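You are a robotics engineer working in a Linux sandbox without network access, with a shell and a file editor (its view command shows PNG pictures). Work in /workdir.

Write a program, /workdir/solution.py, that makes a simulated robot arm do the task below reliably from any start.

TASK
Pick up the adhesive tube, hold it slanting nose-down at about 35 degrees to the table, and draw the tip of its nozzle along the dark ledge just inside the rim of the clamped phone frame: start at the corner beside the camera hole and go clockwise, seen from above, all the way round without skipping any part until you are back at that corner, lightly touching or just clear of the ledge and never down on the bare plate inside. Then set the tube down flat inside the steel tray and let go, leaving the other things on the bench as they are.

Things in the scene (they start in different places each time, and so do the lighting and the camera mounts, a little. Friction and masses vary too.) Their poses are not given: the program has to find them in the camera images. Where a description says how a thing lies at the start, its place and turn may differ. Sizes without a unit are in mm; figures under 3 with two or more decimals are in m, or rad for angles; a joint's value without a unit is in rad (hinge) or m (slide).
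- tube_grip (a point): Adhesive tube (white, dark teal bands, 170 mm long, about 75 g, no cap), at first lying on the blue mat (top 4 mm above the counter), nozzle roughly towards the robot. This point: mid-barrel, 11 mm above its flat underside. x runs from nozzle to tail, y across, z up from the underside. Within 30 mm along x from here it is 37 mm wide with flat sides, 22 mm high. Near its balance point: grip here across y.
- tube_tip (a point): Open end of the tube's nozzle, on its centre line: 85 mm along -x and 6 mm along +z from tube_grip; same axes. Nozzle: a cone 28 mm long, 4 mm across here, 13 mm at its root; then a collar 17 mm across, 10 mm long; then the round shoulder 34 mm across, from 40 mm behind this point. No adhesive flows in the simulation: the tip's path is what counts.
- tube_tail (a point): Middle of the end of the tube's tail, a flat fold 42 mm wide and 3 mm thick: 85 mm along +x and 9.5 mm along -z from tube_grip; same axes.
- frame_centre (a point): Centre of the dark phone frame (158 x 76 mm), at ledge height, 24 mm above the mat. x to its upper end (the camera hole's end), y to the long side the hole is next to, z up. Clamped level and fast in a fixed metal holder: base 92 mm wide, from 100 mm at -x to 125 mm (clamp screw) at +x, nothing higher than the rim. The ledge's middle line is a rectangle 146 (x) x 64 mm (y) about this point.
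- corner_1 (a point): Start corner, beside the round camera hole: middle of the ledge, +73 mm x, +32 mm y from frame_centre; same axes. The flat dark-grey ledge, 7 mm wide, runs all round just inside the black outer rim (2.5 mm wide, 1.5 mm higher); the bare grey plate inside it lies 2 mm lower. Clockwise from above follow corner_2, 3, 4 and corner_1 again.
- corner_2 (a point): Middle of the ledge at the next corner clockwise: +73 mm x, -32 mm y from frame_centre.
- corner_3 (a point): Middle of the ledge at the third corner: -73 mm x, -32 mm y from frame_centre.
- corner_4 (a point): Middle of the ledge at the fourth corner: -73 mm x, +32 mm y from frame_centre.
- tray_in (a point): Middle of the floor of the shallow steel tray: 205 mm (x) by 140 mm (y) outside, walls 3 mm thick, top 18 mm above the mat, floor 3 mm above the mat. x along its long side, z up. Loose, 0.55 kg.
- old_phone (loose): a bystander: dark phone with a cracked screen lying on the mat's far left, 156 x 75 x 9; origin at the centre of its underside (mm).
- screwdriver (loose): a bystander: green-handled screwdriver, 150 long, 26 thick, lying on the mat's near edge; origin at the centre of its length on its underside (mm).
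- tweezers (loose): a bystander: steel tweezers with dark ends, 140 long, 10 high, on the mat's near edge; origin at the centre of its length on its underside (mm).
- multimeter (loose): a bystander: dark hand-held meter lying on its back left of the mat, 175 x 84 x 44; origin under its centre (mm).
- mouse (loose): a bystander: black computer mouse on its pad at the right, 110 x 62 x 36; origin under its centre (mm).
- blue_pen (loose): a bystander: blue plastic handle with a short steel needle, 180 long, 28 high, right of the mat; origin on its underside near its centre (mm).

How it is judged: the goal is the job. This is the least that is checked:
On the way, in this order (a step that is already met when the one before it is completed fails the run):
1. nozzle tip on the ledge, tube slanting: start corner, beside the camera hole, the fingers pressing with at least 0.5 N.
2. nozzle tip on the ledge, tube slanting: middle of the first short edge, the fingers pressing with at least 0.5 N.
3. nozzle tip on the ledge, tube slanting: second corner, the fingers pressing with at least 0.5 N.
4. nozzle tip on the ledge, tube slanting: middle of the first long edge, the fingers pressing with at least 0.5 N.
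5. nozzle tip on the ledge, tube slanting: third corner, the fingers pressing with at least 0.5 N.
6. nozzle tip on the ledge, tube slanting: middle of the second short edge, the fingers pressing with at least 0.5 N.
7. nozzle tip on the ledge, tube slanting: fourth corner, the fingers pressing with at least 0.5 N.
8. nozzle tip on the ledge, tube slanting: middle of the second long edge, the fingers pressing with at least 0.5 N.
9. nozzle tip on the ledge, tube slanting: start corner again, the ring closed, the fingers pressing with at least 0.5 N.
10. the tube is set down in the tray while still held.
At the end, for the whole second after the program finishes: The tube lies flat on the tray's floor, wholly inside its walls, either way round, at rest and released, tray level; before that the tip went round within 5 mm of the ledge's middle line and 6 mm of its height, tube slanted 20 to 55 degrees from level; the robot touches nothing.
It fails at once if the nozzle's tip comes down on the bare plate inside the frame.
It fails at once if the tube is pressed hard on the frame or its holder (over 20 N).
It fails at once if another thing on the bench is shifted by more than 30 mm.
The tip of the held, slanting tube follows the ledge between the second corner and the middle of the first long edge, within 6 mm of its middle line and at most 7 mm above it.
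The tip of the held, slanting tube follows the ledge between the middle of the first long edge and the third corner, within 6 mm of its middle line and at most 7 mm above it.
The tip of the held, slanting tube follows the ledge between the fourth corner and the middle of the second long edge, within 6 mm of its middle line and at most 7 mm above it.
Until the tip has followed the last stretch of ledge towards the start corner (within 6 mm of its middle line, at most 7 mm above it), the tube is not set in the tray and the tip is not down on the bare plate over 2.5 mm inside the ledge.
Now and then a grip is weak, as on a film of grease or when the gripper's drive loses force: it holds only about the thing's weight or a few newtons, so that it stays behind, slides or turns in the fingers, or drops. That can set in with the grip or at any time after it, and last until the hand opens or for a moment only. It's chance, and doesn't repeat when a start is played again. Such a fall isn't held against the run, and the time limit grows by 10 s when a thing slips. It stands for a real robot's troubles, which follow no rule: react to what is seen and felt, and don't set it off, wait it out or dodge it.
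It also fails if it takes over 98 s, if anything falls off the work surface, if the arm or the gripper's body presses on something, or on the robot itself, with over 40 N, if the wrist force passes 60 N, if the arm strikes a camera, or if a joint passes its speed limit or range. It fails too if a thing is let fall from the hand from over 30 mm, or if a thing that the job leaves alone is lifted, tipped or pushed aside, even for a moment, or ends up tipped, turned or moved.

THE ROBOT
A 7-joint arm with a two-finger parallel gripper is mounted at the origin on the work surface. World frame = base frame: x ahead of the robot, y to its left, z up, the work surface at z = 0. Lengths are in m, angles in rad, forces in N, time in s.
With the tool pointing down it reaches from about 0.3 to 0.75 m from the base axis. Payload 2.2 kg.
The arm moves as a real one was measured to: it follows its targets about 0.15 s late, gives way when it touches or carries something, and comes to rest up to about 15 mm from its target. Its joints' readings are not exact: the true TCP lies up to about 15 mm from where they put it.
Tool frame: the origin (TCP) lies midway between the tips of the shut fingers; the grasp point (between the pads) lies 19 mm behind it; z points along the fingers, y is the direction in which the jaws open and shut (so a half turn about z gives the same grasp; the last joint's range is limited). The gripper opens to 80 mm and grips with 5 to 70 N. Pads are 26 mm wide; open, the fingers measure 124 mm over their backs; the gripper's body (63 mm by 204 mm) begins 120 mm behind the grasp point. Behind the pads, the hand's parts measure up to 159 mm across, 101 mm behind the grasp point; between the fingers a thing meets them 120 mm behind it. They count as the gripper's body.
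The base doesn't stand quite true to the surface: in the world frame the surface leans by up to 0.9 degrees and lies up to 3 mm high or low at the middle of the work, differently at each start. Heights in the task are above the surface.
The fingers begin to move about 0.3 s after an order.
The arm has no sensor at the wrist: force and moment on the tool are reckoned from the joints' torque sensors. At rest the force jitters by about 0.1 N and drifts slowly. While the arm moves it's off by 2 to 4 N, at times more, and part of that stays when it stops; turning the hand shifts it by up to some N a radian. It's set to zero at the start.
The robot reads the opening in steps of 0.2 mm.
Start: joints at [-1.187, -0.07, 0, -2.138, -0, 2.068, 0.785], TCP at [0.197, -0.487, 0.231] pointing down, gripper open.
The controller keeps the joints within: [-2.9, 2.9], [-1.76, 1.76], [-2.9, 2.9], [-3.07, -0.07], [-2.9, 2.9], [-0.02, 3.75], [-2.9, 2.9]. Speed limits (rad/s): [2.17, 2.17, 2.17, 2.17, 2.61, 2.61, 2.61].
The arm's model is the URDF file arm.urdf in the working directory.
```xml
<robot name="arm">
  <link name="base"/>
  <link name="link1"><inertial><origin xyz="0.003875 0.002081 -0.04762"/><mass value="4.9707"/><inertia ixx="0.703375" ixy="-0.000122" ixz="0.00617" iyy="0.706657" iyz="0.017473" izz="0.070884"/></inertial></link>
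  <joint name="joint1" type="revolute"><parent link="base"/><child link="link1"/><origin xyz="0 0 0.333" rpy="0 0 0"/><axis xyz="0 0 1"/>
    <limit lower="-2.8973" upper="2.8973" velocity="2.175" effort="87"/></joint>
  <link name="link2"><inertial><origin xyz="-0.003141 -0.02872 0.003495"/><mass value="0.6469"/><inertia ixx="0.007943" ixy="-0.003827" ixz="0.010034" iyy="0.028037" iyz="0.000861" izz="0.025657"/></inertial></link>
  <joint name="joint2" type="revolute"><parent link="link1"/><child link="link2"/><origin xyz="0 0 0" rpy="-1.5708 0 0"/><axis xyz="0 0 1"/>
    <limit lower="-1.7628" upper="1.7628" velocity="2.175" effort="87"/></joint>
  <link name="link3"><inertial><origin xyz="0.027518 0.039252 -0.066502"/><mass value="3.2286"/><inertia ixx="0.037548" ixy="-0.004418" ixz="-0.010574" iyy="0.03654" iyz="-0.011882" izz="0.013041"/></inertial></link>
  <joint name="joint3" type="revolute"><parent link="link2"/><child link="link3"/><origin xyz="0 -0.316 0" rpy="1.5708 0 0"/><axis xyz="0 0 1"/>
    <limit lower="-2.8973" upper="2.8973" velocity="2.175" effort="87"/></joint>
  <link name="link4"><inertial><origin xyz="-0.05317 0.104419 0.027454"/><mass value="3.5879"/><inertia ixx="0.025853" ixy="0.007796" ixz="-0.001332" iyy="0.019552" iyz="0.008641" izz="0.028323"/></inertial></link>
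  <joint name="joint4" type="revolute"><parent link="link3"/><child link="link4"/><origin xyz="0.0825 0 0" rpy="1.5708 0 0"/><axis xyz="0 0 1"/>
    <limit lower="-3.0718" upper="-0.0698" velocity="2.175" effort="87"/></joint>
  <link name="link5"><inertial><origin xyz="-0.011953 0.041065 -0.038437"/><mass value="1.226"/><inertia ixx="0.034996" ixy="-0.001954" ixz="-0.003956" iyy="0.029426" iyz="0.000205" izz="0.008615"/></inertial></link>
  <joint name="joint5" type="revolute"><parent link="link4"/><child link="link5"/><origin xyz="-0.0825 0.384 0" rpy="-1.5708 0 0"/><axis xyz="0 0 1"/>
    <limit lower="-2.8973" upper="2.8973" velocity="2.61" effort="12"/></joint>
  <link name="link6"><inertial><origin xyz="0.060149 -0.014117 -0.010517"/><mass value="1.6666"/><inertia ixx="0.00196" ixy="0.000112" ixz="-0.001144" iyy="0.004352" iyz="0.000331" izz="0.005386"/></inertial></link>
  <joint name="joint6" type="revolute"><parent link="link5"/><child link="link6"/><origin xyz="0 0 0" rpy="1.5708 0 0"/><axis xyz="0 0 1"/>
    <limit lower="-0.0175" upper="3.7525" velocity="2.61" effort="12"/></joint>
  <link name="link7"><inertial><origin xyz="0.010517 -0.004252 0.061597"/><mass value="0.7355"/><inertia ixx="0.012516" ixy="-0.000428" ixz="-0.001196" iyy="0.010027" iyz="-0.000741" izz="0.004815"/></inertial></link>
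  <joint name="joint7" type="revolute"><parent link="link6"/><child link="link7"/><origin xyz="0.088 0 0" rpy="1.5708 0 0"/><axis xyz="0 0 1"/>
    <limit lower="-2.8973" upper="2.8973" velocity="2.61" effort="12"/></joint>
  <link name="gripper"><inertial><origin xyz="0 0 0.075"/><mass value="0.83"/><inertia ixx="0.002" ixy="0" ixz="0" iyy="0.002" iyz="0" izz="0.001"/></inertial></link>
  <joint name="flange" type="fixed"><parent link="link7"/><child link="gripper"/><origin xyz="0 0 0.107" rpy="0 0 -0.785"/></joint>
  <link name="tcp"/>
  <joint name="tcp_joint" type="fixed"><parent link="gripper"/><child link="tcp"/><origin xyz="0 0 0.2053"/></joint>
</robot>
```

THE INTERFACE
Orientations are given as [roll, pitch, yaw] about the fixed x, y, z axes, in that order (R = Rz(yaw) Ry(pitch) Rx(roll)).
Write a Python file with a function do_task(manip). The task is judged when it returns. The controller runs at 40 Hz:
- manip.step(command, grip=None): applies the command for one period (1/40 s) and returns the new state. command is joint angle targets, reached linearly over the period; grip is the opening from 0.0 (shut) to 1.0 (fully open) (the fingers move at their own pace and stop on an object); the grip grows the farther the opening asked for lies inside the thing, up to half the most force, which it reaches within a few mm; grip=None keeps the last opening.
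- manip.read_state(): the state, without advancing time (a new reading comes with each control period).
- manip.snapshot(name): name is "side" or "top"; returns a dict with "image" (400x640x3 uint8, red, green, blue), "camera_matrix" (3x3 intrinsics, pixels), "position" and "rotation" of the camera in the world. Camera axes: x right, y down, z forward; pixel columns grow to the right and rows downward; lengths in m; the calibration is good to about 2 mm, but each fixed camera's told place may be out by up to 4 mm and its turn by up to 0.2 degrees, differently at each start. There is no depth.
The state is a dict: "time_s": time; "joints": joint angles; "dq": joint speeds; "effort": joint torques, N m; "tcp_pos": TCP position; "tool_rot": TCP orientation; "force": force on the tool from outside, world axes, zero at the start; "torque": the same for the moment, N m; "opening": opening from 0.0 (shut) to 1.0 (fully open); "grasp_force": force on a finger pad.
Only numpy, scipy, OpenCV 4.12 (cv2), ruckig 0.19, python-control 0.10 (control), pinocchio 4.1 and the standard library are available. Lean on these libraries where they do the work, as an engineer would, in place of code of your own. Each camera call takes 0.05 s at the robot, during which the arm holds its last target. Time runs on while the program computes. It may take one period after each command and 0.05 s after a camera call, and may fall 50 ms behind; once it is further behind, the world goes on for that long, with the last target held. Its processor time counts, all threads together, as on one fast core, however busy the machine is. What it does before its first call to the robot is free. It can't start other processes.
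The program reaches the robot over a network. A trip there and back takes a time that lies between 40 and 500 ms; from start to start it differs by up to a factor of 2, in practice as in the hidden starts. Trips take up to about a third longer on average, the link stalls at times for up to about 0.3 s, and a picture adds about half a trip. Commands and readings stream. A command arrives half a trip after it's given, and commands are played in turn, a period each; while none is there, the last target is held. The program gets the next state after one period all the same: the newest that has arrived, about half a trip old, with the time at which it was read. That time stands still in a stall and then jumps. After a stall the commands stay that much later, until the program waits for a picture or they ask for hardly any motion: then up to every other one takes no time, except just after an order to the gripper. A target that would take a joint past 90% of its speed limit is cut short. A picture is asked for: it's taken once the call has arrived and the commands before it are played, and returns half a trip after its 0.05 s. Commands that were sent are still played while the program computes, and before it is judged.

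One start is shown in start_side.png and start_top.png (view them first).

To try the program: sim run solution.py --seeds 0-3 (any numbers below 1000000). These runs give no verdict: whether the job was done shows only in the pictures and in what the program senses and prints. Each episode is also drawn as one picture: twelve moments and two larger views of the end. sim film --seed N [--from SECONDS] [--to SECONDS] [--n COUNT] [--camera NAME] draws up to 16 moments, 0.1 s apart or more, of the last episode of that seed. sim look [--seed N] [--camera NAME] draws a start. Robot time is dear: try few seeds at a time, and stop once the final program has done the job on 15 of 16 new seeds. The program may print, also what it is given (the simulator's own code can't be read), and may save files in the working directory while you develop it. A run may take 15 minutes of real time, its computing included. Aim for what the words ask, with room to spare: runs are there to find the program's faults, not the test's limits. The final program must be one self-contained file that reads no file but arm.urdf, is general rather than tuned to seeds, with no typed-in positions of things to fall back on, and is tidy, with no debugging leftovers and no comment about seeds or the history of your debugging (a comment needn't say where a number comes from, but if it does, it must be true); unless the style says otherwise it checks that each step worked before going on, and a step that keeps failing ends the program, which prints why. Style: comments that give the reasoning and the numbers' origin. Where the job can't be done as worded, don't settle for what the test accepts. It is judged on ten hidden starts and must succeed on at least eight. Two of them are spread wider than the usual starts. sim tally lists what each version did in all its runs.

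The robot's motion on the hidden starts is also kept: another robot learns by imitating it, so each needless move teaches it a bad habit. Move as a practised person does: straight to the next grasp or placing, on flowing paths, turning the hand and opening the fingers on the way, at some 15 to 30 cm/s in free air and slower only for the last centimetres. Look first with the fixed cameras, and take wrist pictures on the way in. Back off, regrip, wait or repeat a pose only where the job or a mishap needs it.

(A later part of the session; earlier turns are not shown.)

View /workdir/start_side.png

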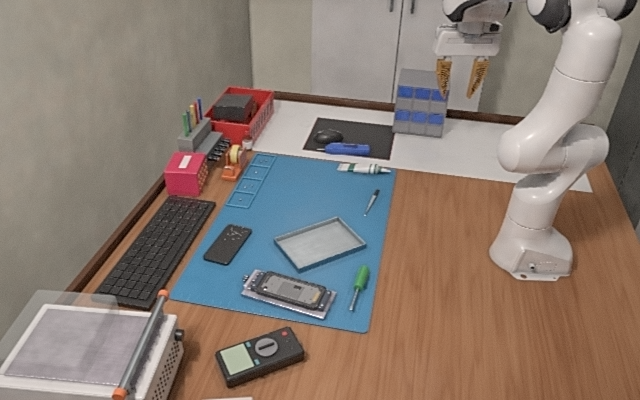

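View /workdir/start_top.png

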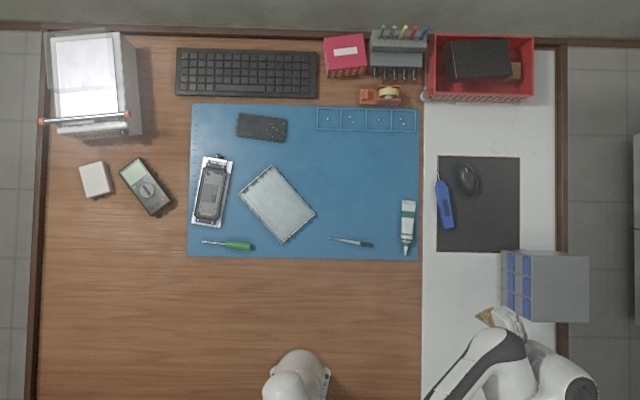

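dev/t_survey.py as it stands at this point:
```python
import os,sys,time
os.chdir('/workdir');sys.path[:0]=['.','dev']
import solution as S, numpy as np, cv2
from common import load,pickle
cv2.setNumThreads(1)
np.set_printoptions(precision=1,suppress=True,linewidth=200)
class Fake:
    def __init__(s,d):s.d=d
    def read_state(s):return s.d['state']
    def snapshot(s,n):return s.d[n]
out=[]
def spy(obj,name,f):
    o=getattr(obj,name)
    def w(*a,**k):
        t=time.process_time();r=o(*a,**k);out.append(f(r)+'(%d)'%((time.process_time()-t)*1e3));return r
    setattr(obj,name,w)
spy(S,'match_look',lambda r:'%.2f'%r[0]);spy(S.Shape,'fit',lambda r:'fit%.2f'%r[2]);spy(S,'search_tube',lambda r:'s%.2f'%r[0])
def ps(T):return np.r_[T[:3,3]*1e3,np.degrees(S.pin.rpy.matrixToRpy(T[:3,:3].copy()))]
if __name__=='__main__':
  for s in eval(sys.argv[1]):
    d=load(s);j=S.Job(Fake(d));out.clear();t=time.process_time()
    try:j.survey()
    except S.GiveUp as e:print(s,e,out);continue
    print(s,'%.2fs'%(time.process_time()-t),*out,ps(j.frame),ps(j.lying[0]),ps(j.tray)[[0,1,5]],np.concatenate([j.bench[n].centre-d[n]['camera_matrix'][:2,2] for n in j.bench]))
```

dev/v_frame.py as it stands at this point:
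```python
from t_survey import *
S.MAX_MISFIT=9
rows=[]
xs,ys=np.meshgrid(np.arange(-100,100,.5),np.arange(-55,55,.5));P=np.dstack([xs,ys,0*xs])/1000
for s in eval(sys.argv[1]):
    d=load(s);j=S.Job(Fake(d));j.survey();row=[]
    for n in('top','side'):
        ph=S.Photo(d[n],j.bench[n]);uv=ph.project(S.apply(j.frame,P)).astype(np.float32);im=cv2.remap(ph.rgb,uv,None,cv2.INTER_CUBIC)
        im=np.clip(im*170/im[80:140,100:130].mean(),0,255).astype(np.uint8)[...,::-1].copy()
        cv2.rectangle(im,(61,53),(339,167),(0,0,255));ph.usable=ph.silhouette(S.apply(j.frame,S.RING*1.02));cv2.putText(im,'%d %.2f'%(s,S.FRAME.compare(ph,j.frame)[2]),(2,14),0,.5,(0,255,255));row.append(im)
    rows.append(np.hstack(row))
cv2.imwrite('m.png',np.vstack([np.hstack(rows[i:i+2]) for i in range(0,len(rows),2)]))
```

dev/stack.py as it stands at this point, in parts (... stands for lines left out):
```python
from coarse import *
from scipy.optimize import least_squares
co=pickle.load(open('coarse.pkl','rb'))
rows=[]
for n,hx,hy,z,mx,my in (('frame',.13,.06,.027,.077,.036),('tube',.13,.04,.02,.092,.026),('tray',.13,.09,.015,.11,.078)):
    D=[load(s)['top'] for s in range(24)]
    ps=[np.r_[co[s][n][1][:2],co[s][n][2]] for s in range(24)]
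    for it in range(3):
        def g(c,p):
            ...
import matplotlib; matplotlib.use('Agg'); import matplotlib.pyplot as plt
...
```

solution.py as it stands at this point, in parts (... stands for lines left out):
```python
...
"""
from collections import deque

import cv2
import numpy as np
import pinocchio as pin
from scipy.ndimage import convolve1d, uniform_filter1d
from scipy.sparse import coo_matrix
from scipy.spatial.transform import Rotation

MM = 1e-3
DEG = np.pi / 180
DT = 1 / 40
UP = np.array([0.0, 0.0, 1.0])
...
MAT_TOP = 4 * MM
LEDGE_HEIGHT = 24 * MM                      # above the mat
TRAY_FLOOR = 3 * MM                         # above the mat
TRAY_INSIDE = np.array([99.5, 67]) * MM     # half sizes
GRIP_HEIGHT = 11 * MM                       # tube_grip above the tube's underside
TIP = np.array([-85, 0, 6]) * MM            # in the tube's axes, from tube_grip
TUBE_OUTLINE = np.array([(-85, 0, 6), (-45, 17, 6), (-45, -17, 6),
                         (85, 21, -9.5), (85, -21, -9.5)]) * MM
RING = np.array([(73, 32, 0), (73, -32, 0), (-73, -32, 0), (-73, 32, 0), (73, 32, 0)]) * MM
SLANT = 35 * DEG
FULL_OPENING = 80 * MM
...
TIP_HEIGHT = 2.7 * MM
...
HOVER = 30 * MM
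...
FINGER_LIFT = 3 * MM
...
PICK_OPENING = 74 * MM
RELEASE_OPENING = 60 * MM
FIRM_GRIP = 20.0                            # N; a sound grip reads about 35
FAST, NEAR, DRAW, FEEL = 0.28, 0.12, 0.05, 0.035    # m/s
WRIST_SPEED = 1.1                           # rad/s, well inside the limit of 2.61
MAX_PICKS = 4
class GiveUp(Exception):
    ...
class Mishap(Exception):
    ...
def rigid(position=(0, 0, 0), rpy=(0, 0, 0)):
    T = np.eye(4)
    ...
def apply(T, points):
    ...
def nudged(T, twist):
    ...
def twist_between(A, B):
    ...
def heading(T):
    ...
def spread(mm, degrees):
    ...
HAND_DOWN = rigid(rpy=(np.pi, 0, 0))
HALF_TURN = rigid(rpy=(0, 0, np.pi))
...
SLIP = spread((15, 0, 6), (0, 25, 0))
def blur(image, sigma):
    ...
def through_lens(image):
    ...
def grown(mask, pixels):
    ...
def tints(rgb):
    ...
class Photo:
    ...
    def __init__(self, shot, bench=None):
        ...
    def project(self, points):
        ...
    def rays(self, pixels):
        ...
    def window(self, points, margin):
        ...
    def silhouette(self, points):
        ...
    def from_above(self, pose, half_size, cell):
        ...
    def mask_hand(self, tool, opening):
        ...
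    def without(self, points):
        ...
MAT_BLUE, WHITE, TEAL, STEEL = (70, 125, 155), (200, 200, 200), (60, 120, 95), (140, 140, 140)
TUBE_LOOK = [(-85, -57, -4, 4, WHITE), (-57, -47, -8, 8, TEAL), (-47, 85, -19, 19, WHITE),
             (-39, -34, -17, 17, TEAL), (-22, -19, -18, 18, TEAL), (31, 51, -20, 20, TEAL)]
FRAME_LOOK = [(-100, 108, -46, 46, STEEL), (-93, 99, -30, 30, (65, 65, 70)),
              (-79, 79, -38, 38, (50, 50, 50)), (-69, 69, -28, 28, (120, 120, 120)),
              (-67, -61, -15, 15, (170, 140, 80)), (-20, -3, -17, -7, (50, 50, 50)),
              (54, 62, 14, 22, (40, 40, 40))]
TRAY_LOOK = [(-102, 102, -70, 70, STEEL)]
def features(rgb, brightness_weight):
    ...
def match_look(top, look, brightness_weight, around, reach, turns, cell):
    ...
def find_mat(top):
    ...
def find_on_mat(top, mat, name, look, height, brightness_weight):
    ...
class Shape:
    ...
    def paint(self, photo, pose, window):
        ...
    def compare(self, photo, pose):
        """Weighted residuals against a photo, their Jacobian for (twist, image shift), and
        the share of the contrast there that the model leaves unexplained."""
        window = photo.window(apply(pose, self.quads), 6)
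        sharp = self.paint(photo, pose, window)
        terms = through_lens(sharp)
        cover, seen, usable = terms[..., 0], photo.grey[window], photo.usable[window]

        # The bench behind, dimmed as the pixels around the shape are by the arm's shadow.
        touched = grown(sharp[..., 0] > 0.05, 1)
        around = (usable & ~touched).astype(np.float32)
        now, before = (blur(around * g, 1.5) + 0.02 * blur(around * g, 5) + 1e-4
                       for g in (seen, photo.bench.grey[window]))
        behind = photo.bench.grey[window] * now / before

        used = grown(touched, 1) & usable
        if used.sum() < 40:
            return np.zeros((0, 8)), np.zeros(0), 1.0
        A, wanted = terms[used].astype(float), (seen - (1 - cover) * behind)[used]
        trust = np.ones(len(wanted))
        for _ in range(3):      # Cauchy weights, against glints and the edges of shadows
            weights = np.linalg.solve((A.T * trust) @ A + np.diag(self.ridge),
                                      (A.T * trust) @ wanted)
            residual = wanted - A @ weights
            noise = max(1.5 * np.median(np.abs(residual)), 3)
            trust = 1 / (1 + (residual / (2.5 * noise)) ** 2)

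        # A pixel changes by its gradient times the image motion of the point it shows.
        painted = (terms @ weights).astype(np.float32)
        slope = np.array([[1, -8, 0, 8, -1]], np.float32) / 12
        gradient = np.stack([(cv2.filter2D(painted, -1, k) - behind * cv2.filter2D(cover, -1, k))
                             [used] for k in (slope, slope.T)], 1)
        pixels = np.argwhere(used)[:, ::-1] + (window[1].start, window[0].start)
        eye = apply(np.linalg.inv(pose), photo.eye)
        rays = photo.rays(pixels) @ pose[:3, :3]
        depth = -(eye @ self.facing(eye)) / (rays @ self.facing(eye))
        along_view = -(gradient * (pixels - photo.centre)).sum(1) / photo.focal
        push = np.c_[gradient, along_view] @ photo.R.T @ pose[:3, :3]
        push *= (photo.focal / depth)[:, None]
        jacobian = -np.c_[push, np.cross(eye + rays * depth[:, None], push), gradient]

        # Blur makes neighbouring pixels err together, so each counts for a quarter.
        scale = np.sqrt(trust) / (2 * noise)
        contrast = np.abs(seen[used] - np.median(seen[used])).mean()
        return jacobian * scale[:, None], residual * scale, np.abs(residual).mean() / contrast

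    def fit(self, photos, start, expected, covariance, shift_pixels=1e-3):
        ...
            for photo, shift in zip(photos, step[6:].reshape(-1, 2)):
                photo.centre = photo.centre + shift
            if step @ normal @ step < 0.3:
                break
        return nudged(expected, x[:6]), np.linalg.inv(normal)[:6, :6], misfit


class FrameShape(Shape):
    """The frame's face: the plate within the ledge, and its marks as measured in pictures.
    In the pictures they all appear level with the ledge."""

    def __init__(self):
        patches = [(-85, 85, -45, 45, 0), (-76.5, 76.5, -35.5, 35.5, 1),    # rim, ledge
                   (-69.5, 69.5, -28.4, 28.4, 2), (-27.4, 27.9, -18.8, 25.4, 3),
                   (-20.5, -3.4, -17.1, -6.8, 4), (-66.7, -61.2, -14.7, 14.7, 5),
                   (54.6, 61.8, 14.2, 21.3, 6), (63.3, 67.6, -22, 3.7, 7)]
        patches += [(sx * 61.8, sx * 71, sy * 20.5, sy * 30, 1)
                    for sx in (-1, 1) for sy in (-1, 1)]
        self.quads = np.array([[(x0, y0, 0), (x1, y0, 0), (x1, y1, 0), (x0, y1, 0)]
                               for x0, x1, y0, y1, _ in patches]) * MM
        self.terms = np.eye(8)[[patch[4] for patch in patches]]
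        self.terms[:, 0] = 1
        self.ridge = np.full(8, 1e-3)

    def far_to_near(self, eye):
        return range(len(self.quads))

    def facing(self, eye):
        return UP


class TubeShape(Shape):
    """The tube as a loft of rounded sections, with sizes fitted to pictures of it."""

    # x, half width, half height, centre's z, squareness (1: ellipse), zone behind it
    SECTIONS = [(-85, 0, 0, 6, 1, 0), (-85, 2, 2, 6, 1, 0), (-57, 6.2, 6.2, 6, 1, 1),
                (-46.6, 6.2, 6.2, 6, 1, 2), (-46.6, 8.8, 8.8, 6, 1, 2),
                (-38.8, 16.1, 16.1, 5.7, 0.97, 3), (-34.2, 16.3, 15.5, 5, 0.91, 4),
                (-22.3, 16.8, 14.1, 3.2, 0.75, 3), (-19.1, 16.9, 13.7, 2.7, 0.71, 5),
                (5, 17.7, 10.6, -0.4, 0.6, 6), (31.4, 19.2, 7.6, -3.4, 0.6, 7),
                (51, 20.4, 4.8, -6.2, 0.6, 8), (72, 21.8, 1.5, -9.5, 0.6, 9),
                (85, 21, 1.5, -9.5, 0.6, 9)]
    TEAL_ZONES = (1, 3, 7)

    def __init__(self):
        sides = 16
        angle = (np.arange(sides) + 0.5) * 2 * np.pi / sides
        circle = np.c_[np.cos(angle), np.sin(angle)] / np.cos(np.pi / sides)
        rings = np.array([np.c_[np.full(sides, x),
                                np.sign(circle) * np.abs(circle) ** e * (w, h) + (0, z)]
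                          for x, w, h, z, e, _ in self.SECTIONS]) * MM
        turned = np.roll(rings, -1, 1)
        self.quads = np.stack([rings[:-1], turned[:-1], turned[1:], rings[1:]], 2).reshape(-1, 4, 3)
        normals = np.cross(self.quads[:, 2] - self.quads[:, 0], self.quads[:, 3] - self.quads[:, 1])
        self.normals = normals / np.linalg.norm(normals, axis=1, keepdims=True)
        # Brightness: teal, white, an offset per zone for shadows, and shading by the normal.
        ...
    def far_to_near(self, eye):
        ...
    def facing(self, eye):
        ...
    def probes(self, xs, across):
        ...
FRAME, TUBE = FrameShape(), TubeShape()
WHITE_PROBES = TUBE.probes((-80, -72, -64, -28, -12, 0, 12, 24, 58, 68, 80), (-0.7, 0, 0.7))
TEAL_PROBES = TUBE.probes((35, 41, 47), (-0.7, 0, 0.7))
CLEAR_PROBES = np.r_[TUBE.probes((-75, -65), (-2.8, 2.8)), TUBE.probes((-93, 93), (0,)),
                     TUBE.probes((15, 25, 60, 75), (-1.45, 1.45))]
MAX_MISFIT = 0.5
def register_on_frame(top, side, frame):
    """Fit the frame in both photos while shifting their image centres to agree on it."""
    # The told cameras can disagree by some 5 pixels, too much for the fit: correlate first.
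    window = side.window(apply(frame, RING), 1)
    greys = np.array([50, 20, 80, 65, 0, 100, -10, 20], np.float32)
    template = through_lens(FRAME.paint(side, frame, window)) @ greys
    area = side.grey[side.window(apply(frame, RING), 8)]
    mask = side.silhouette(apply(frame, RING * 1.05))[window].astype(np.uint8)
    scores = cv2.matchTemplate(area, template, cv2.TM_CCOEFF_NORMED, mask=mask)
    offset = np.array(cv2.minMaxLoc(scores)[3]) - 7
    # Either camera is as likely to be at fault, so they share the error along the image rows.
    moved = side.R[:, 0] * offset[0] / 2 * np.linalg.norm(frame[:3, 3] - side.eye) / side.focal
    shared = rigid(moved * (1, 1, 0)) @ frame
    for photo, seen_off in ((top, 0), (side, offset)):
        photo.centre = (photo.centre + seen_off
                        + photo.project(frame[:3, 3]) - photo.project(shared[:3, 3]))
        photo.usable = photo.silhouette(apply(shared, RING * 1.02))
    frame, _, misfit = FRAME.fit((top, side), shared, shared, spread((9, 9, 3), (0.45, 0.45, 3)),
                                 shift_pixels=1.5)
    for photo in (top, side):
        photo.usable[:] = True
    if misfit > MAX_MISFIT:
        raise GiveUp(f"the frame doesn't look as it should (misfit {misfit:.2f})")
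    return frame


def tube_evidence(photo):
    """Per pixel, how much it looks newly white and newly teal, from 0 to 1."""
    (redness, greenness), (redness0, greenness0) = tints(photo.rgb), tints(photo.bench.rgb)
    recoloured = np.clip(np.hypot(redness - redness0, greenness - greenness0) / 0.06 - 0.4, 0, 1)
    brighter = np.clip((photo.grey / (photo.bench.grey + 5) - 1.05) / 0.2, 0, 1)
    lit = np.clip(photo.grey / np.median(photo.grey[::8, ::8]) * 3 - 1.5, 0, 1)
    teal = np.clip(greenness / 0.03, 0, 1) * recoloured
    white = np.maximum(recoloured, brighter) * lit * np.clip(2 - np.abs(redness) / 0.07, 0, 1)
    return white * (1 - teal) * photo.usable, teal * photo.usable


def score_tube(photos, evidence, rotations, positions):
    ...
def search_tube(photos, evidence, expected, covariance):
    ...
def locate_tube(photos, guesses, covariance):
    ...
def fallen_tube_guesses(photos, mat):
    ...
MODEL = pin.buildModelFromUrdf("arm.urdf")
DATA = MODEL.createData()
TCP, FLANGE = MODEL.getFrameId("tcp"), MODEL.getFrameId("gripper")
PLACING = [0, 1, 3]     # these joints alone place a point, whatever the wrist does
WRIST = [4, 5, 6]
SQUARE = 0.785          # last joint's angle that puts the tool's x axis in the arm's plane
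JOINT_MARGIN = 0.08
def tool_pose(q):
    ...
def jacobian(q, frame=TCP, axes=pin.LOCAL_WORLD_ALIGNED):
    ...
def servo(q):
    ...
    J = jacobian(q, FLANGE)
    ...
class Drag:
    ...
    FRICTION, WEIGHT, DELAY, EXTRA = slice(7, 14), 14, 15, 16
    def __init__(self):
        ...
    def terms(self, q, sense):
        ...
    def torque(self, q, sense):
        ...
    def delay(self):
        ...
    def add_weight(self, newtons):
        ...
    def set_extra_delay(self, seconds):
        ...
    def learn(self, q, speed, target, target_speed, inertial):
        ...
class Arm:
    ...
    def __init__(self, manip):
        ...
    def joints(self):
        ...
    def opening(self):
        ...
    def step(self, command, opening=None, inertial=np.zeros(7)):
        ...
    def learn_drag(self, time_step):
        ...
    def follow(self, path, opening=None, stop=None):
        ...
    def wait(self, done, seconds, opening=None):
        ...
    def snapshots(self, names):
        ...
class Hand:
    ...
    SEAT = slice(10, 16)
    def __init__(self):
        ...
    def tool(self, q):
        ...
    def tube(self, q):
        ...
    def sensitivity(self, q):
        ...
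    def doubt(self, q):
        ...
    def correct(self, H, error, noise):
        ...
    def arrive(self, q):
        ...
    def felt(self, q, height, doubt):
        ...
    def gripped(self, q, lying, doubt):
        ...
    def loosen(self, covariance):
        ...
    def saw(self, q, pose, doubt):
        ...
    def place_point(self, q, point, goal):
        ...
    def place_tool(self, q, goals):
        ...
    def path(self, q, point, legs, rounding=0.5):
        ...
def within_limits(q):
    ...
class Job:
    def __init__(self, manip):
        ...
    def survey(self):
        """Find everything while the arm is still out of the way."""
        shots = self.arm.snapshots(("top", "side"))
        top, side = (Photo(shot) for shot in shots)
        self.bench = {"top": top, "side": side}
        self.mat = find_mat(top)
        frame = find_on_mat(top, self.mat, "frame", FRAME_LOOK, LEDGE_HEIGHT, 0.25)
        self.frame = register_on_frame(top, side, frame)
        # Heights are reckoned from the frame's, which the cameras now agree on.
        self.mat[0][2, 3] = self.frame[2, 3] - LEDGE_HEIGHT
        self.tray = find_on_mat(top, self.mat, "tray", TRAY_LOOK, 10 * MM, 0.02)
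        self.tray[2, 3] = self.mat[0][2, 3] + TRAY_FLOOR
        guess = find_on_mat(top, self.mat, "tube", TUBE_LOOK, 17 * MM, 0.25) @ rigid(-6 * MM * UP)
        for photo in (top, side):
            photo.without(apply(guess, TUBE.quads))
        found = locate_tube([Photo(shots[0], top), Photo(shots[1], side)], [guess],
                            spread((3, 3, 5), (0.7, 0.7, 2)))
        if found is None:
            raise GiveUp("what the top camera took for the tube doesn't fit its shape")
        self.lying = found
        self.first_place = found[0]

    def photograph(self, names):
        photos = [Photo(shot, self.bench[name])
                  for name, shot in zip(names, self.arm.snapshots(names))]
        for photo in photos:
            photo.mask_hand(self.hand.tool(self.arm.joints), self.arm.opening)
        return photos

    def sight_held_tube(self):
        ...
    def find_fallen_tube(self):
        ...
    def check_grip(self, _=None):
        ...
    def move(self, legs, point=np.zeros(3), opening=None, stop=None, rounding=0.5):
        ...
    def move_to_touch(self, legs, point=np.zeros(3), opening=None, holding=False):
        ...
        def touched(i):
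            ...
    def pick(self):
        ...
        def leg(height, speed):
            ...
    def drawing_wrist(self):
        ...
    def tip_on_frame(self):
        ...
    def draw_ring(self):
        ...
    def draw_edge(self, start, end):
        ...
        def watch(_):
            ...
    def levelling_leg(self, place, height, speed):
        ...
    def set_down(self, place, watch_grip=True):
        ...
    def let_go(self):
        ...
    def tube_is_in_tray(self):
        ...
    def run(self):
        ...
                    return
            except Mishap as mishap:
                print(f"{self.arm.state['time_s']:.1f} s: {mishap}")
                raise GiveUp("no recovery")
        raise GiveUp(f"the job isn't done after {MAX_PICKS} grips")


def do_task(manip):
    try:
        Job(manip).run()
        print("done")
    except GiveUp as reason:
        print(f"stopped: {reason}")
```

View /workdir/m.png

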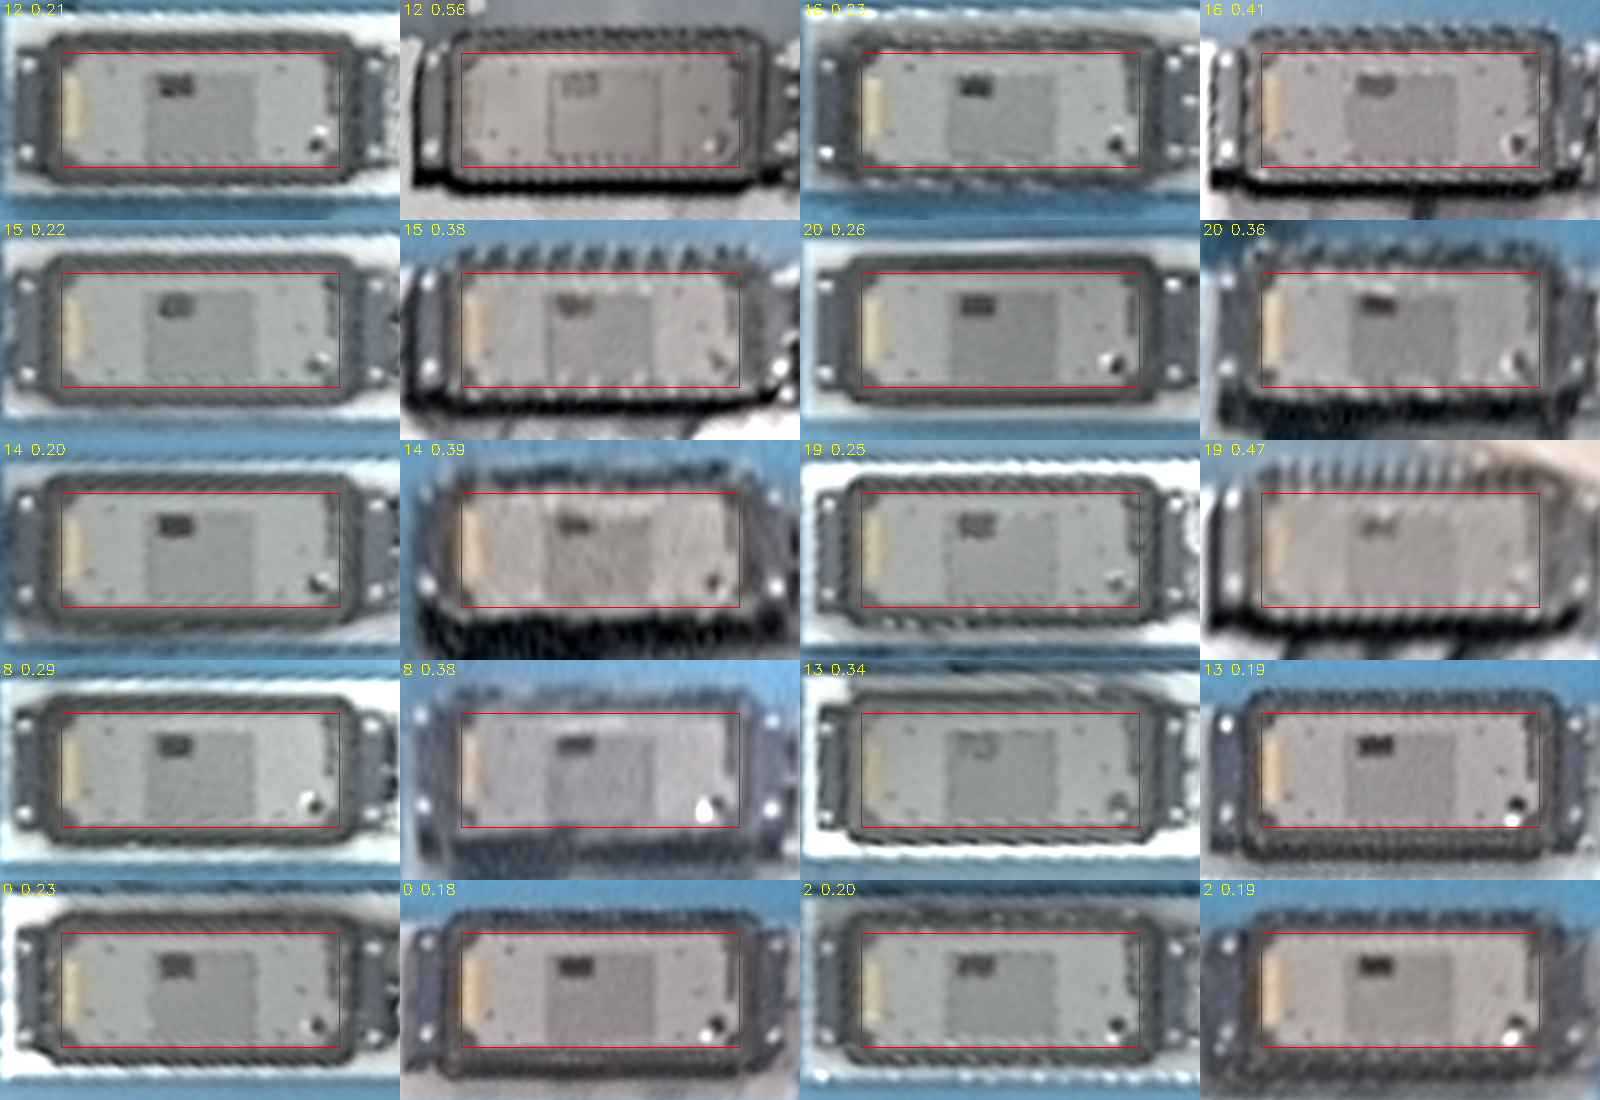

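```bash
cd /workdir; python3 - <<'E'
s=open('solution.py').read()
a=s.index('class FrameShape');b=s.index('class TubeShape')
s=s[:a]+'''class FrameShape(Shape):
    """The frame's face and long sides. The marks on the plate are measured in pictures, where
    they and the plate appear level with the ledge. Glare can wash out the face, but not the
    upright walls, so those are modelled too."""

    def __init__(self):
        def flat(x0, x1, y0, y1, z=0):
            return [(x0, y0, z), (x1, y0, z), (x1, y1, z), (x0, y1, z)]

        def wall(y):
            return [(-79, y, 1.5), (79, y, 1.5), (79, y, -9), (-79, y, -9)]

        sides = (-1, 1)
        # In painting order: the quadrilaterals of each zone, and its usual grey.
        zones = [([flat(-95, 95, -65, 0)], 120), ([flat(-95, 95, 0, 65)], 120),
                 ([wall(-38), wall(38), flat(-79, 79, -38, 38, 1.5)], 35),
                 ([flat(-76.5, 76.5, -35.5, 35.5)], 80),                        # ledge
                 ([flat(-69.5, 69.5, -20.5, 20.5), flat(-61.8, 61.8, -28.4, 28.4)], 135),
                 ([flat(-27.4, 27.9, -18.8, 25.4)], 120), ([flat(-20.5, -3.4, -17.1, -6.8)], 65),
                 ([flat(-66.7, -61.2, -14.7, 14.7)], 160), ([flat(54.6, 61.8, 14.2, 21.3)], 60),
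                 ([flat(63.3, 67.6, -20.5, 3.7)], 80),
                 ([flat(-79, 79, s * 35.5, s * 38, 1.5) for s in sides]
                  + [flat(s * 76.5, s * 79, -38, 38, 1.5) for s in sides], 65)]  # rim
        self.quads = np.array([quad for quads, _ in zones for quad in quads]) * MM
        zone = [k for k, (quads, _) in enumerate(zones) for _ in quads]
        self.terms = np.c_[np.ones(len(zone)), np.eye(len(zones))[zone]]
        self.greys = np.array([0] + [grey for _, grey in zones], np.float32)
        self.ridge = np.full(len(self.greys), 1e-3)

    def modelled(self, photo, pose):
        """The pixels that show only what is modelled: not the round corners or the clamps."""
        sides = [(x, y, z) for x in (-64, 64) for y in (-40.5, 40.5) for z in (1.5, -1)]
        return (photo.silhouette(apply(pose, RING * 1.02))
                | photo.silhouette(apply(pose, np.array(sides) * MM)))

    def far_to_near(self, eye):
        return range(len(self.quads))

    def facing(self, eye):
        return UP


'''+s[b:]
a=s.index('    window = side.window(apply(frame, RING), 1)');b=s.index('    scores = cv2.matchTemplate(area')
s=s[:a]+'''    window = side.window(apply(frame, RING), 3)
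    template = through_lens(FRAME.paint(side, frame, window)) @ FRAME.greys
    area = side.grey[side.window(apply(frame, RING), 10)]
    mask = FRAME.modelled(side, frame)[window].astype(np.uint8)
'''+s[b:]
s=s.replace("photo.usable = photo.silhouette(apply(shared, RING * 1.02))","photo.usable = FRAME.modelled(photo, shared)")
s=s.replace('''        A, wanted = terms[used].astype(float), (seen - (1 - cover) * behind)[used]
''','''        pixels = np.argwhere(used)[:, ::-1] + (window[1].start, window[0].start)
        # Two more terms let the light fade across the shape.
        A = np.c_[terms[used], cover[used, None] * (pixels - pixels.mean(0)) / 20]
        ridge = np.diag(np.r_[self.ridge, 1, 1])
        wanted = (seen - (1 - cover) * behind)[used]
''')
s=s.replace('''np.linalg.solve((A.T * trust) @ A + np.diag(self.ridge),
                                      (A.T * trust) @ wanted)''','np.linalg.solve((A.T * trust) @ A + ridge, (A.T * trust) @ wanted)')
s=s.replace("(terms @ weights).astype","(terms @ weights[:-2]).astype")
s=s.replace('''                             [used] for k in (slope, slope.T)], 1)
        pixels = np.argwhere(used)[:, ::-1] + (window[1].start, window[0].start)
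''','''                             [used] for k in (slope, slope.T)], 1)
''')
open('solution.py','w').write(s)
E
sed -i 's/ph.usable=ph.silhouette(S.apply(j.frame,S.RING\*1.02))/ph.usable=S.FRAME.modelled(ph,j.frame)/' dev/v_frame.py
export OMP_NUM_THREADS=1 OPENBLAS_NUM_THREADS=1; python3 dev/t_survey.py "range(24)" | cut -d' ' -f1,2,5,10-; python3 dev/v_frame.py "[12,16,15,20,14,19,8,13,0,2]"
```

View /workdir/m.png

```text
0 1.03s fit0.22(164) s1.24(47) fit0.19(57) [532.5 229.3  25.4   1.3   0.3 -22.3] [612.5  14.7  12.1   1.1   0.3 -37.1] [ 498.2 -167.7   14.5] [-2.7 -1.4  0.4  0.9]
1 1.01s fit0.27(132) s1.22(44) fit0.17(64) [ 558.7 -213.8   22.     0.1    0.4   20.6] [501.2 -64.9  13.6   0.1   0.4  15.3] [587.7 149.9  93. ] [ 0.4  0.5  0.5 -2.1]
2 1.01s fit0.20(102) s1.32(48) fit0.16(80) [605.3  88.4  25.6   1.   -0.2 -18.8] [562.7 274.8  15.4   1.3   0.1 -38. ] [ 625.6 -138.    53. ] [-0.9  0.3 -1.   1.4]
3 0.96s fit0.21(102) s1.24(47) fit0.19(30) [ 555.3 -258.5   21.8   -0.3   -0.7    3.6] [542.7  63.6  12.4  -0.1  -1.   22.7] [567.8 238.9   8.5] [-0.   0.1  0.4 -0.8]
4 0.96s fit0.29(89) s1.23(46) fit0.17(71) [590.7  40.4  24.4   0.5   0.5 -19.5] [596.7 222.4  12.7   0.3   0.7  -1.8] [ 581.2 -197.5  -24.5] [-0.6  0.7 -0.7  0.7]
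5 0.93s fit0.19(124) s1.14(45) fit0.18(39) [493.4 231.9  22.7   1.2   0.1  -9.8] [ 546.6 -223.1    5.8    0.3    0.2  -19.6] [509.6 -38.6  21.5] [-2.1 -0.2 -1.  -0.3]
6 1.02s fit0.19(129) s1.16(48) fit0.26(96) [575.5 218.7  26.2   0.3   0.3  -5.7] [ 509.1 -240.9   16.3   -0.1    0.    23.9] [530.5 -30.1 134.5] [-1.   0.7 -0.6  0.1]
7 1.06s fit0.22(164) s1.14(50) fit0.21(64) [597.9 216.2  22.1   1.2  -0.1 -12.5] [568.6 103.2   9.1   0.2  -0.7   0.9] [ 491.5 -254.7    0. ] [-2.3  1.  -1.1 -0.8]
8 1.00s fit0.27(104) s1.09(48) fit0.20(46) [586.7 -55.   26.    0.3   0.2  13.3] [ 561.7 -203.6   16.1   -0.2    0.3  -17.7] [539.6 168.8 -24.5] [-0.6 -0.5  0.6 -0.5]
9 1.08s fit0.17(133) s1.22(54) fit0.16(54) [537.2 231.1  21.7  -0.3   0.7  12.7] [560.9 109.   11.7   0.3   0.6 -17.9] [ 641.8 -106.1 -178.5] [-1.2 -0.2  0.6  2.8]
10 1.06s fit0.22(133) s1.07(48) fit0.18(64) [560.3 218.3  24.6   0.6   0.7 -16.3] [540.1  10.7  13.4   0.2   0.6 -16.4] [ 541.  -207.6  130. ] [-1.8 -0.6 -0.6  1.9]
11 1.00s fit0.26(100) s1.07(49) fit0.22(46) [ 499.2 -102.5   22.7    1.    -0.3  -21.7] [ 575.7 -278.7   13.    -0.    -0.5   10.1] [586.4 143.4  50. ] [-0.6  1.9 -1.2 -0.1]
12 1.13s fit0.31(181) s1.14(49) fit0.34(99) [505.9 210.6  21.8   0.8  -0.2 -14.6] [631.   48.6  12.9  -0.1   0.4  18.9] [ 656.7 -125.6  -88.5] [-1.9  0.3 -0.5 -0.3]
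13 1.15s fit0.30(141) s1.22(53) fit0.17(97) [481.3 267.3  25.3   0.6   0.5 -10.9] [505.1  -2.8  13.1  -0.4   0.5  31.3] [ 567.  -213.5   58.5] [-1.8 -0.3  1.   0.2]
14 1.03s fit0.27(94) s1.26(47) fit0.19(62) [ 534.6 -184.3   21.5    0.1   -0.8   17. ] [587.1  91.9  11.5  -0.   -0.4  -3. ] [ 562.5  257.8 -177. ] [-1.   0.8 -0.5 -1.3]
15 1.13s fit0.28(164) s0.90(52) fit0.22(99) [521.1  42.4  18.7   1.9   0.1 -20.8] [ 596.3 -306.     5.1   -0.1   -0.2   33.3] [534.2 226.6 148.5] [-3.7  0.1  0.7  1.3]
16 1.03s fit0.27(132) s1.24(50) fit0.20(68) [581.9 261.4  25.4   1.1   0.1  -6.8] [548.   52.5  15.5  -0.1   0.2  16.1] [ 568.2 -222.7 -171.5] [-2.   1.1 -1.5  0.3]
17 1.10s fit0.19(135) s1.14(53) fit0.16(85) [533.1  20.7  23.9   0.9  -0.2  -5.9] [ 520.7 -141.7   11.3    0.    -0.7    7.6] [ 625.8  252.1 -171.5] [-1.6  1.  -0.8 -2.5]
18 1.10s fit0.25(137) s1.25(53) fit0.19(51) [535.  -13.   24.5   0.9  -0.6 -19.4] [ 499.4 -193.9   13.9   -0.2   -0.9   20.1] [622.9 225.4 100. ] [-1.5  0.5  0.2  1.7]
19 1.14s fit0.30(132) s1.26(52) fit0.22(77) [ 531.7 -266.6   20.9    1.4   -0.5  -20. ] [630.4  41.   13.4   0.1  -0.6  17.1] [ 503.   202.7 -154.5] [-1.6  0.9 -0.  -0.9]
20 1.01s fit0.25(66) s1.17(50) fit0.22(61) [567.4 -28.   31.1   0.2  -0.3   0.8] [ 518.6 -138.2   21.4    0.4   -0.5  -27.1] [502.1 193.5 -78.5] [ 0.6  0.5 -1.1  0.4]
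21 1.07s fit0.29(103) s1.21(56) fit0.22(45) [576.1 156.   21.   -0.2   0.8 -19.1] [ 457.  -273.    14.3    0.     0.3    0.2] [620.  -55.5  -7. ] [-3.  -0.8  1.5  0.3]
22 1.10s fit0.24(126) s1.16(57) fit0.17(60) [493.6 235.5  20.4   0.    0.5   6.8] [ 586.9 -201.2   12.     0.6   -0.1  -50.7] [ 570.6    1.9 -118.5] [-3.3  0.2 -0.1  1.6]
23 1.14s fit0.22(124) s1.25(55) fit0.24(110) [543.4 105.6  18.4   0.2  -0.2 -17.8] [564.6 262.2   5.2   0.4  -0.1 -16. ] [ 540.6 -107.   145.5] [-2.8  0.6  0.5 -0.1]
```

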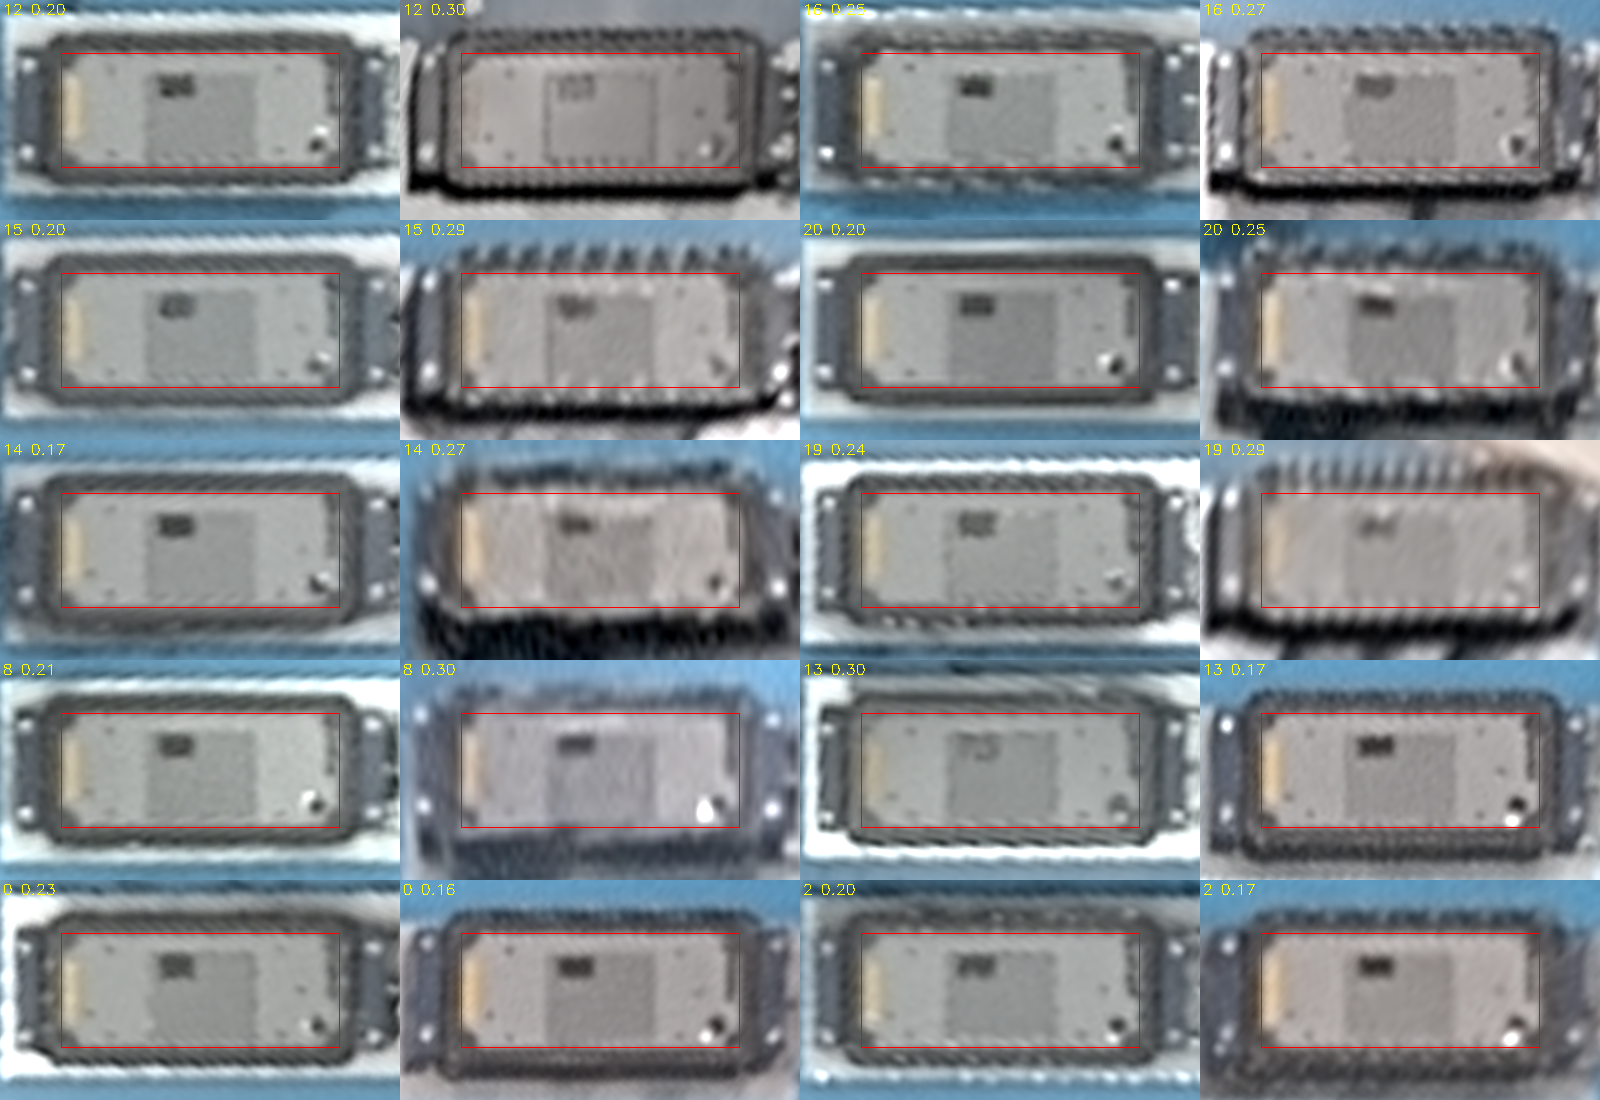

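```bash
cd /workdir; python3 - <<'E'
s=open('solution.py').read()
a=s.index("    offset = np.array(cv2.minMaxLoc(scores)[3]) - 7");b=s.index('def tube_evidence')
s=s[:a]+'''    told = [photo.centre for photo in (top, side)]
    side.centre = side.centre + cv2.minMaxLoc(scores)[3] - 7
    for photo in (top, side):
        photo.usable = FRAME.modelled(photo, frame)
    # Distance and roll show too faintly in so few pixels, so they are held.
    frame, _, misfit = FRAME.fit((top, side), frame, frame,
                                 spread((0.01, 0.01, 0.01), (0.01, 0.45, 3)), shift_pixels=5)
    if misfit > MAX_MISFIT:
        raise GiveUp(f"the frame doesn't look as it should (misfit {misfit:.2f})")

    # Put the frame where it needs the least shift of the told cameras (each good to about
    # 1.3 pixels) and of the told height (3 mm), and keep the shifts that remain.
    seen = [photo.project(frame[:3, 3]) for photo in (top, side)]
    top.centre, side.centre = told

    def errors(position):
        return np.r_[(seen[0] - top.project(position)) / 1.3,
                     (seen[1] - side.project(position)) / 1.3,
                     (position[2] - MAT_TOP - LEDGE_HEIGHT) / (3 * MM)]

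    frame[:3, 3] = least_squares(errors, frame[:3, 3]).x
    for photo, pixel in zip((top, side), seen):
        photo.centre = photo.centre + pixel - photo.project(frame[:3, 3])
        photo.usable[:] = True
    return frame


'''+s[b:]
s=s.replace("from scipy.sparse","from scipy.optimize import least_squares\nfrom scipy.sparse")
s=s.replace('''        self.first_place = found[0]
''','''        self.first_place = found[0]
        # The surface leans by up to 0.9 degrees. The frame's fit gave its pitch; the tube's
        # height (good to about 1.5 mm) gives its roll, and the two the tray's height.
        _, across, height = apply(np.linalg.inv(self.frame), found[0][:3, 3])
        rise = height + LEDGE_HEIGHT - GRIP_HEIGHT
        roll = rise * across / (across ** 2 + (1.5 * MM / (0.45 * DEG)) ** 2)
        self.frame = self.frame @ rigid(rpy=(roll, 0, 0))
        tray = apply(np.linalg.inv(self.frame), self.tray[:3, 3])
        self.tray[:3, 3] = apply(self.frame, (*tray[:2], TRAY_FLOOR - LEDGE_HEIGHT))
''')
s=s.replace("        self.tray[2, 3] = self.mat[0][2, 3] + TRAY_FLOOR\n","")
open('solution.py','w').write(s)
E
export OMP_NUM_THREADS=1 OPENBLAS_NUM_THREADS=1; python3 dev/t_survey.py "range(24)" | cut -d' ' -f1,2,5,10-
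cat > dev/mk.py <<'E'
"""Build dev/run.py: the solution plus a recorder (development only)."""
import sys
s=open('/workdir/solution.py').read().replace('def do_task(manip):','def _do_task(manip):')
s+='''
import pickle as _p, traceback as _tb
_LOG=[];_OPT=%r
class _Rec:
    def __init__(s,m):s.m=m
    def read_state(s):
        r=s.m.read_state();_LOG.append(('read',r));return r
    def step(s,c,g=None):
        r=s.m.step(c,g);_LOG.append(('step',r,np.array(c),g));return r
    def snapshot(s,n):
        r=s.m.snapshot(n);_LOG.append(('snap',r,n));return r
_f=Arm.follow
def _follow(self,path,*a,**k):
    _LOG.append(('path',path,self.drag.x.copy()));return _f(self,path,*a,**k)
Arm.follow=_follow
_lt=locate_tube
def locate_tube(*a):
    r=_lt(*a);_LOG.append(('tube',r));return r
_i=Job.__init__
def _init(self,m):
    _i(self,m);_LOG.append(('job',));globals()['_JOB']=self
Job.__init__=_init
_s=Hand.saw
def _saw(self,q,pose,doubt):
    pre=self.tube(q);_s(self,q,pose,doubt);_LOG.append(('saw',q,pose,doubt,pre,self.tube(q),self.offsets.copy(),self.shift.copy(),self.seat.copy()))
Hand.saw=_saw
''' % (sys.argv[1:],)
for f in sys.argv[1:]: s+=open('/workdir/dev/'+f+'.py').read()
s+='''
def do_task(manip):
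    try:_do_task(globals().get('_Wrap',lambda m:m)(_Rec(manip)))
    except Exception:print(_tb.format_exc())
    n='data/tmp_%d.pkl'%int([e for e in _LOG if e[0]=='snap'][0][1]['position'][0]*1e7)
    _p.dump((_LOG,{k:getattr(_JOB,k,None) for k in('frame','tray','first_place','lying')}),open(n,'wb'));print('LOG',n)
'''
open('/workdir/dev/run.py','w').write(s)
E
cat > dev/go.sh <<'E'
#!/bin/bash
cd /workdir; seeds=$1; shift; python3 dev/mk.py "$@"; sim run dev/run.py --seeds $seeds > o.txt
python3 - <<'P'
import re,os
t=open('o.txt').read()
for s,n in re.findall(r'seed (\d+): .*?LOG (data/tmp_\d+.pkl)',t,re.S): os.rename(n,'data/run_%s.pkl'%s)
print(re.sub(r'    LOG.*\n|  printed:\n| \(forces smoothed.*limit\)','',t))
P
E
chmod +x dev/go.sh
```

```text
0 1.10s fit0.21(190) s1.24(48) fit0.19(62) [532.8 235.9  28.2   0.    0.3 -22.3] [612.6  21.9  14.2   0.9   0.5 -37. ] [ 498.6 -159.4 -165.5] [-0.3 -1.3  1.  -0. ]
1 1.03s fit0.27(120) s1.21(47) fit0.17(68) [ 557.1 -214.6   28.4    0.5    0.4   20.6] [499.9 -66.3  19.1   0.2   0.4  15.3] [585.5 148.  -88.5] [-0.1  0.1 -0.1 -0.3]
2 1.03s fit0.20(92) s1.33(51) fit0.16(89) [605.5  93.   26.7   0.5  -0.2 -18.8] [562.8 279.   17.1   1.1   0.2 -38. ] [ 626.7 -133.3   53. ] [ 0.6  0.5 -0.5  0.7]
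3 0.98s fit0.21(111) s1.24(46) fit0.19(43) [ 554.3 -256.8   27.5    0.3   -0.7    3.6] [541.8  63.9  16.8   0.   -1.   22.7] [565.8 238.6   8.5] [ 0.2 -0.2  0.1  0.4]
4 0.97s fit0.29(71) s1.23(46) fit0.17(79) [590.2  43.7  26.9   0.1   0.5 -19.5] [596.1 225.3  15.4   0.2   0.8  -1.8] [ 579.9 -195.3  -24.5] [ 0.6  0.7 -0.7  0.6]
5 1.02s fit0.18(118) s1.14(53) fit0.19(47) [494.5 237.2  28.    0.3   0.2  -9.8] [ 547.6 -215.7   11.6    0.1    0.2  -19.6] [511.9 -33.3  20. ] [ 0.   0.2 -0.1 -0. ]
6 1.14s fit0.20(161) s1.16(53) fit0.24(87) [575.1 221.6  28.1  -0.3   0.3  -5.7] [ 508.8 -237.4   17.9   -0.1    0.    23.9] [528.3 -27.3 -45.5] [ 0.   0.6 -0.4 -0.1]
7 1.07s fit0.22(163) s1.14(51) fit0.21(58) [596.9 221.6  28.5  -0.   -0.  -12.5] [567.9 109.3  15.6   0.1  -0.7   0.8] [ 489.5 -248.8 -178.5] [-0.1  1.  -0.8 -0.3]
8 0.95s fit0.28(85) s1.09(48) fit0.20(43) [586.3 -53.5  28.3  -0.4   0.2  13.2] [ 561.3 -201.7   18.6   -0.3    0.3  -17.7] [539.6 168.8 -24.5] [-0.2 -0.6  0.5 -0.1]
9 1.03s fit0.18(136) s1.22(48) fit0.16(54) [535.2 238.1  24.8  -0.3   0.7  12.7] [558.8 116.5  14.2   0.1   0.7 -17.9] [ 639.7  -98.2 -178.5] [ 1.3 -0.9  0.4  1.7]
10 1.09s fit0.22(153) s1.07(47) fit0.19(54) [560.9 225.3  26.6  -0.3   0.8 -16.3] [540.8  18.3  14.9   0.1   0.8 -16.4] [ 541.7 -199.2  130. ] [ 0.6 -0.4  0.2  0.8]
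11 0.97s fit0.27(85) s1.07(51) fit0.23(54) [498.1 -98.9  27.3  -0.4  -0.2 -21.7] [ 574.2 -274.4   17.8   -0.    -0.5   10.2] [584.9 144.6  50. ] [ 0.5  1.5 -1.5  0.5]
12 1.22s fit0.31(182) s1.14(54) fit0.34(108) [505.5 215.6  27.8  -0.4  -0.2 -14.6] [630.   54.4  18.5  -0.1   0.6  18.9] [ 656.7 -119.7  -88.5] [ 0.1  0.2 -0.2  0.1]
13 1.10s fit0.30(145) s1.21(54) fit0.16(68) [479.8 271.3  28.3  -0.2   0.7 -10.9] [503.4   1.8  15.6  -0.2   0.4  31.3] [ 565.4 -207.9   58.5] [-0.3 -0.8  0.7 -0.1]
14 1.04s fit0.27(91) s1.26(55) fit0.19(70) [ 533.6 -180.5   28.2    0.    -0.9   17. ] [586.   94.3  17.4  -0.   -0.3  -3. ] [562.4 259.8   3. ] [-0.   0.6 -0.6 -0.2]
15 1.09s fit0.33(166) s0.90(57) fit0.22(104) [518.6  54.6  26.9  -0.    0.5 -20.7] [ 593.3 -291.5   12.4   -0.1   -0.7   33.5] [531.3 237.5 148.5] [ 0.4 -0.6  0.4  0.8]
16 1.10s fit0.28(144) s1.24(51) fit0.21(73) [581.9 266.9  28.5  -0.4   0.1  -6.8] [548.2  58.4  17.8   0.2   0.3  16.1] [ 568.9 -216.6    8.5] [-0.   1.2 -0.9 -0.3]
17 1.03s fit0.21(94) s1.14(54) fit0.17(91) [532.8  23.1  29.8  -0.2  -0.2  -5.9] [ 520.4 -138.4   18.2   -0.    -0.7    7.6] [ 625.8  252.1 -171.5] [-0.6  1.  -0.8 -1.2]
18 1.04s fit0.27(97) s1.25(56) fit0.18(64) [533.3  -6.4  26.6  -0.2  -0.6 -19.3] [ 497.7 -187.1   15.4   -0.1   -1.    20.2] [621.9 231.3 100. ] [ 0.6 -0.  -0.   0.9]
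19 1.12s fit0.33(111) s1.26(55) fit0.24(98) [ 529.6 -260.2   28.1    0.7   -0.6  -20. ] [627.8  45.6  20.2   0.1  -0.5  17.1] [500.6 206.8  24.5] [ 0.   0.3 -0.3 -0.1]
20 1.02s fit0.25(59) s1.17(53) fit0.22(72) [568.7 -29.7  28.1  -0.5  -0.3   0.9] [ 519.8 -140.2   18.4    0.5   -0.5  -27.2] [504.5 191.8 -78.5] [ 0.1  0.8 -0.8 -0.1]
21 1.07s fit0.29(105) s1.21(52) fit0.22(49) [573.8 163.9  27.7  -0.7   1.1 -19. ] [ 455.3 -262.9   20.5   -0.     0.3    0.3] [617.3 -46.8  -7. ] [-0.2 -1.5  1.3  0.3]
22 1.13s fit0.25(138) s1.16(55) fit0.17(62) [492.4 245.7  26.7  -0.3   0.5   6.8] [ 585.3 -189.1   16.2    0.5    0.2  -50.7] [568.7  14.5  61.5] [ 0.6 -0.2  0.1  0.7]
23 1.03s fit0.23(87) s1.24(46) fit0.24(103) [540.5 114.2  27.4  -0.   -0.1 -17.9] [561.3 269.7  14.1   0.3  -0.1 -16. ] [536.5 -98.1 145.5] [ 0.2 -0.2  0.1  0.4]
```

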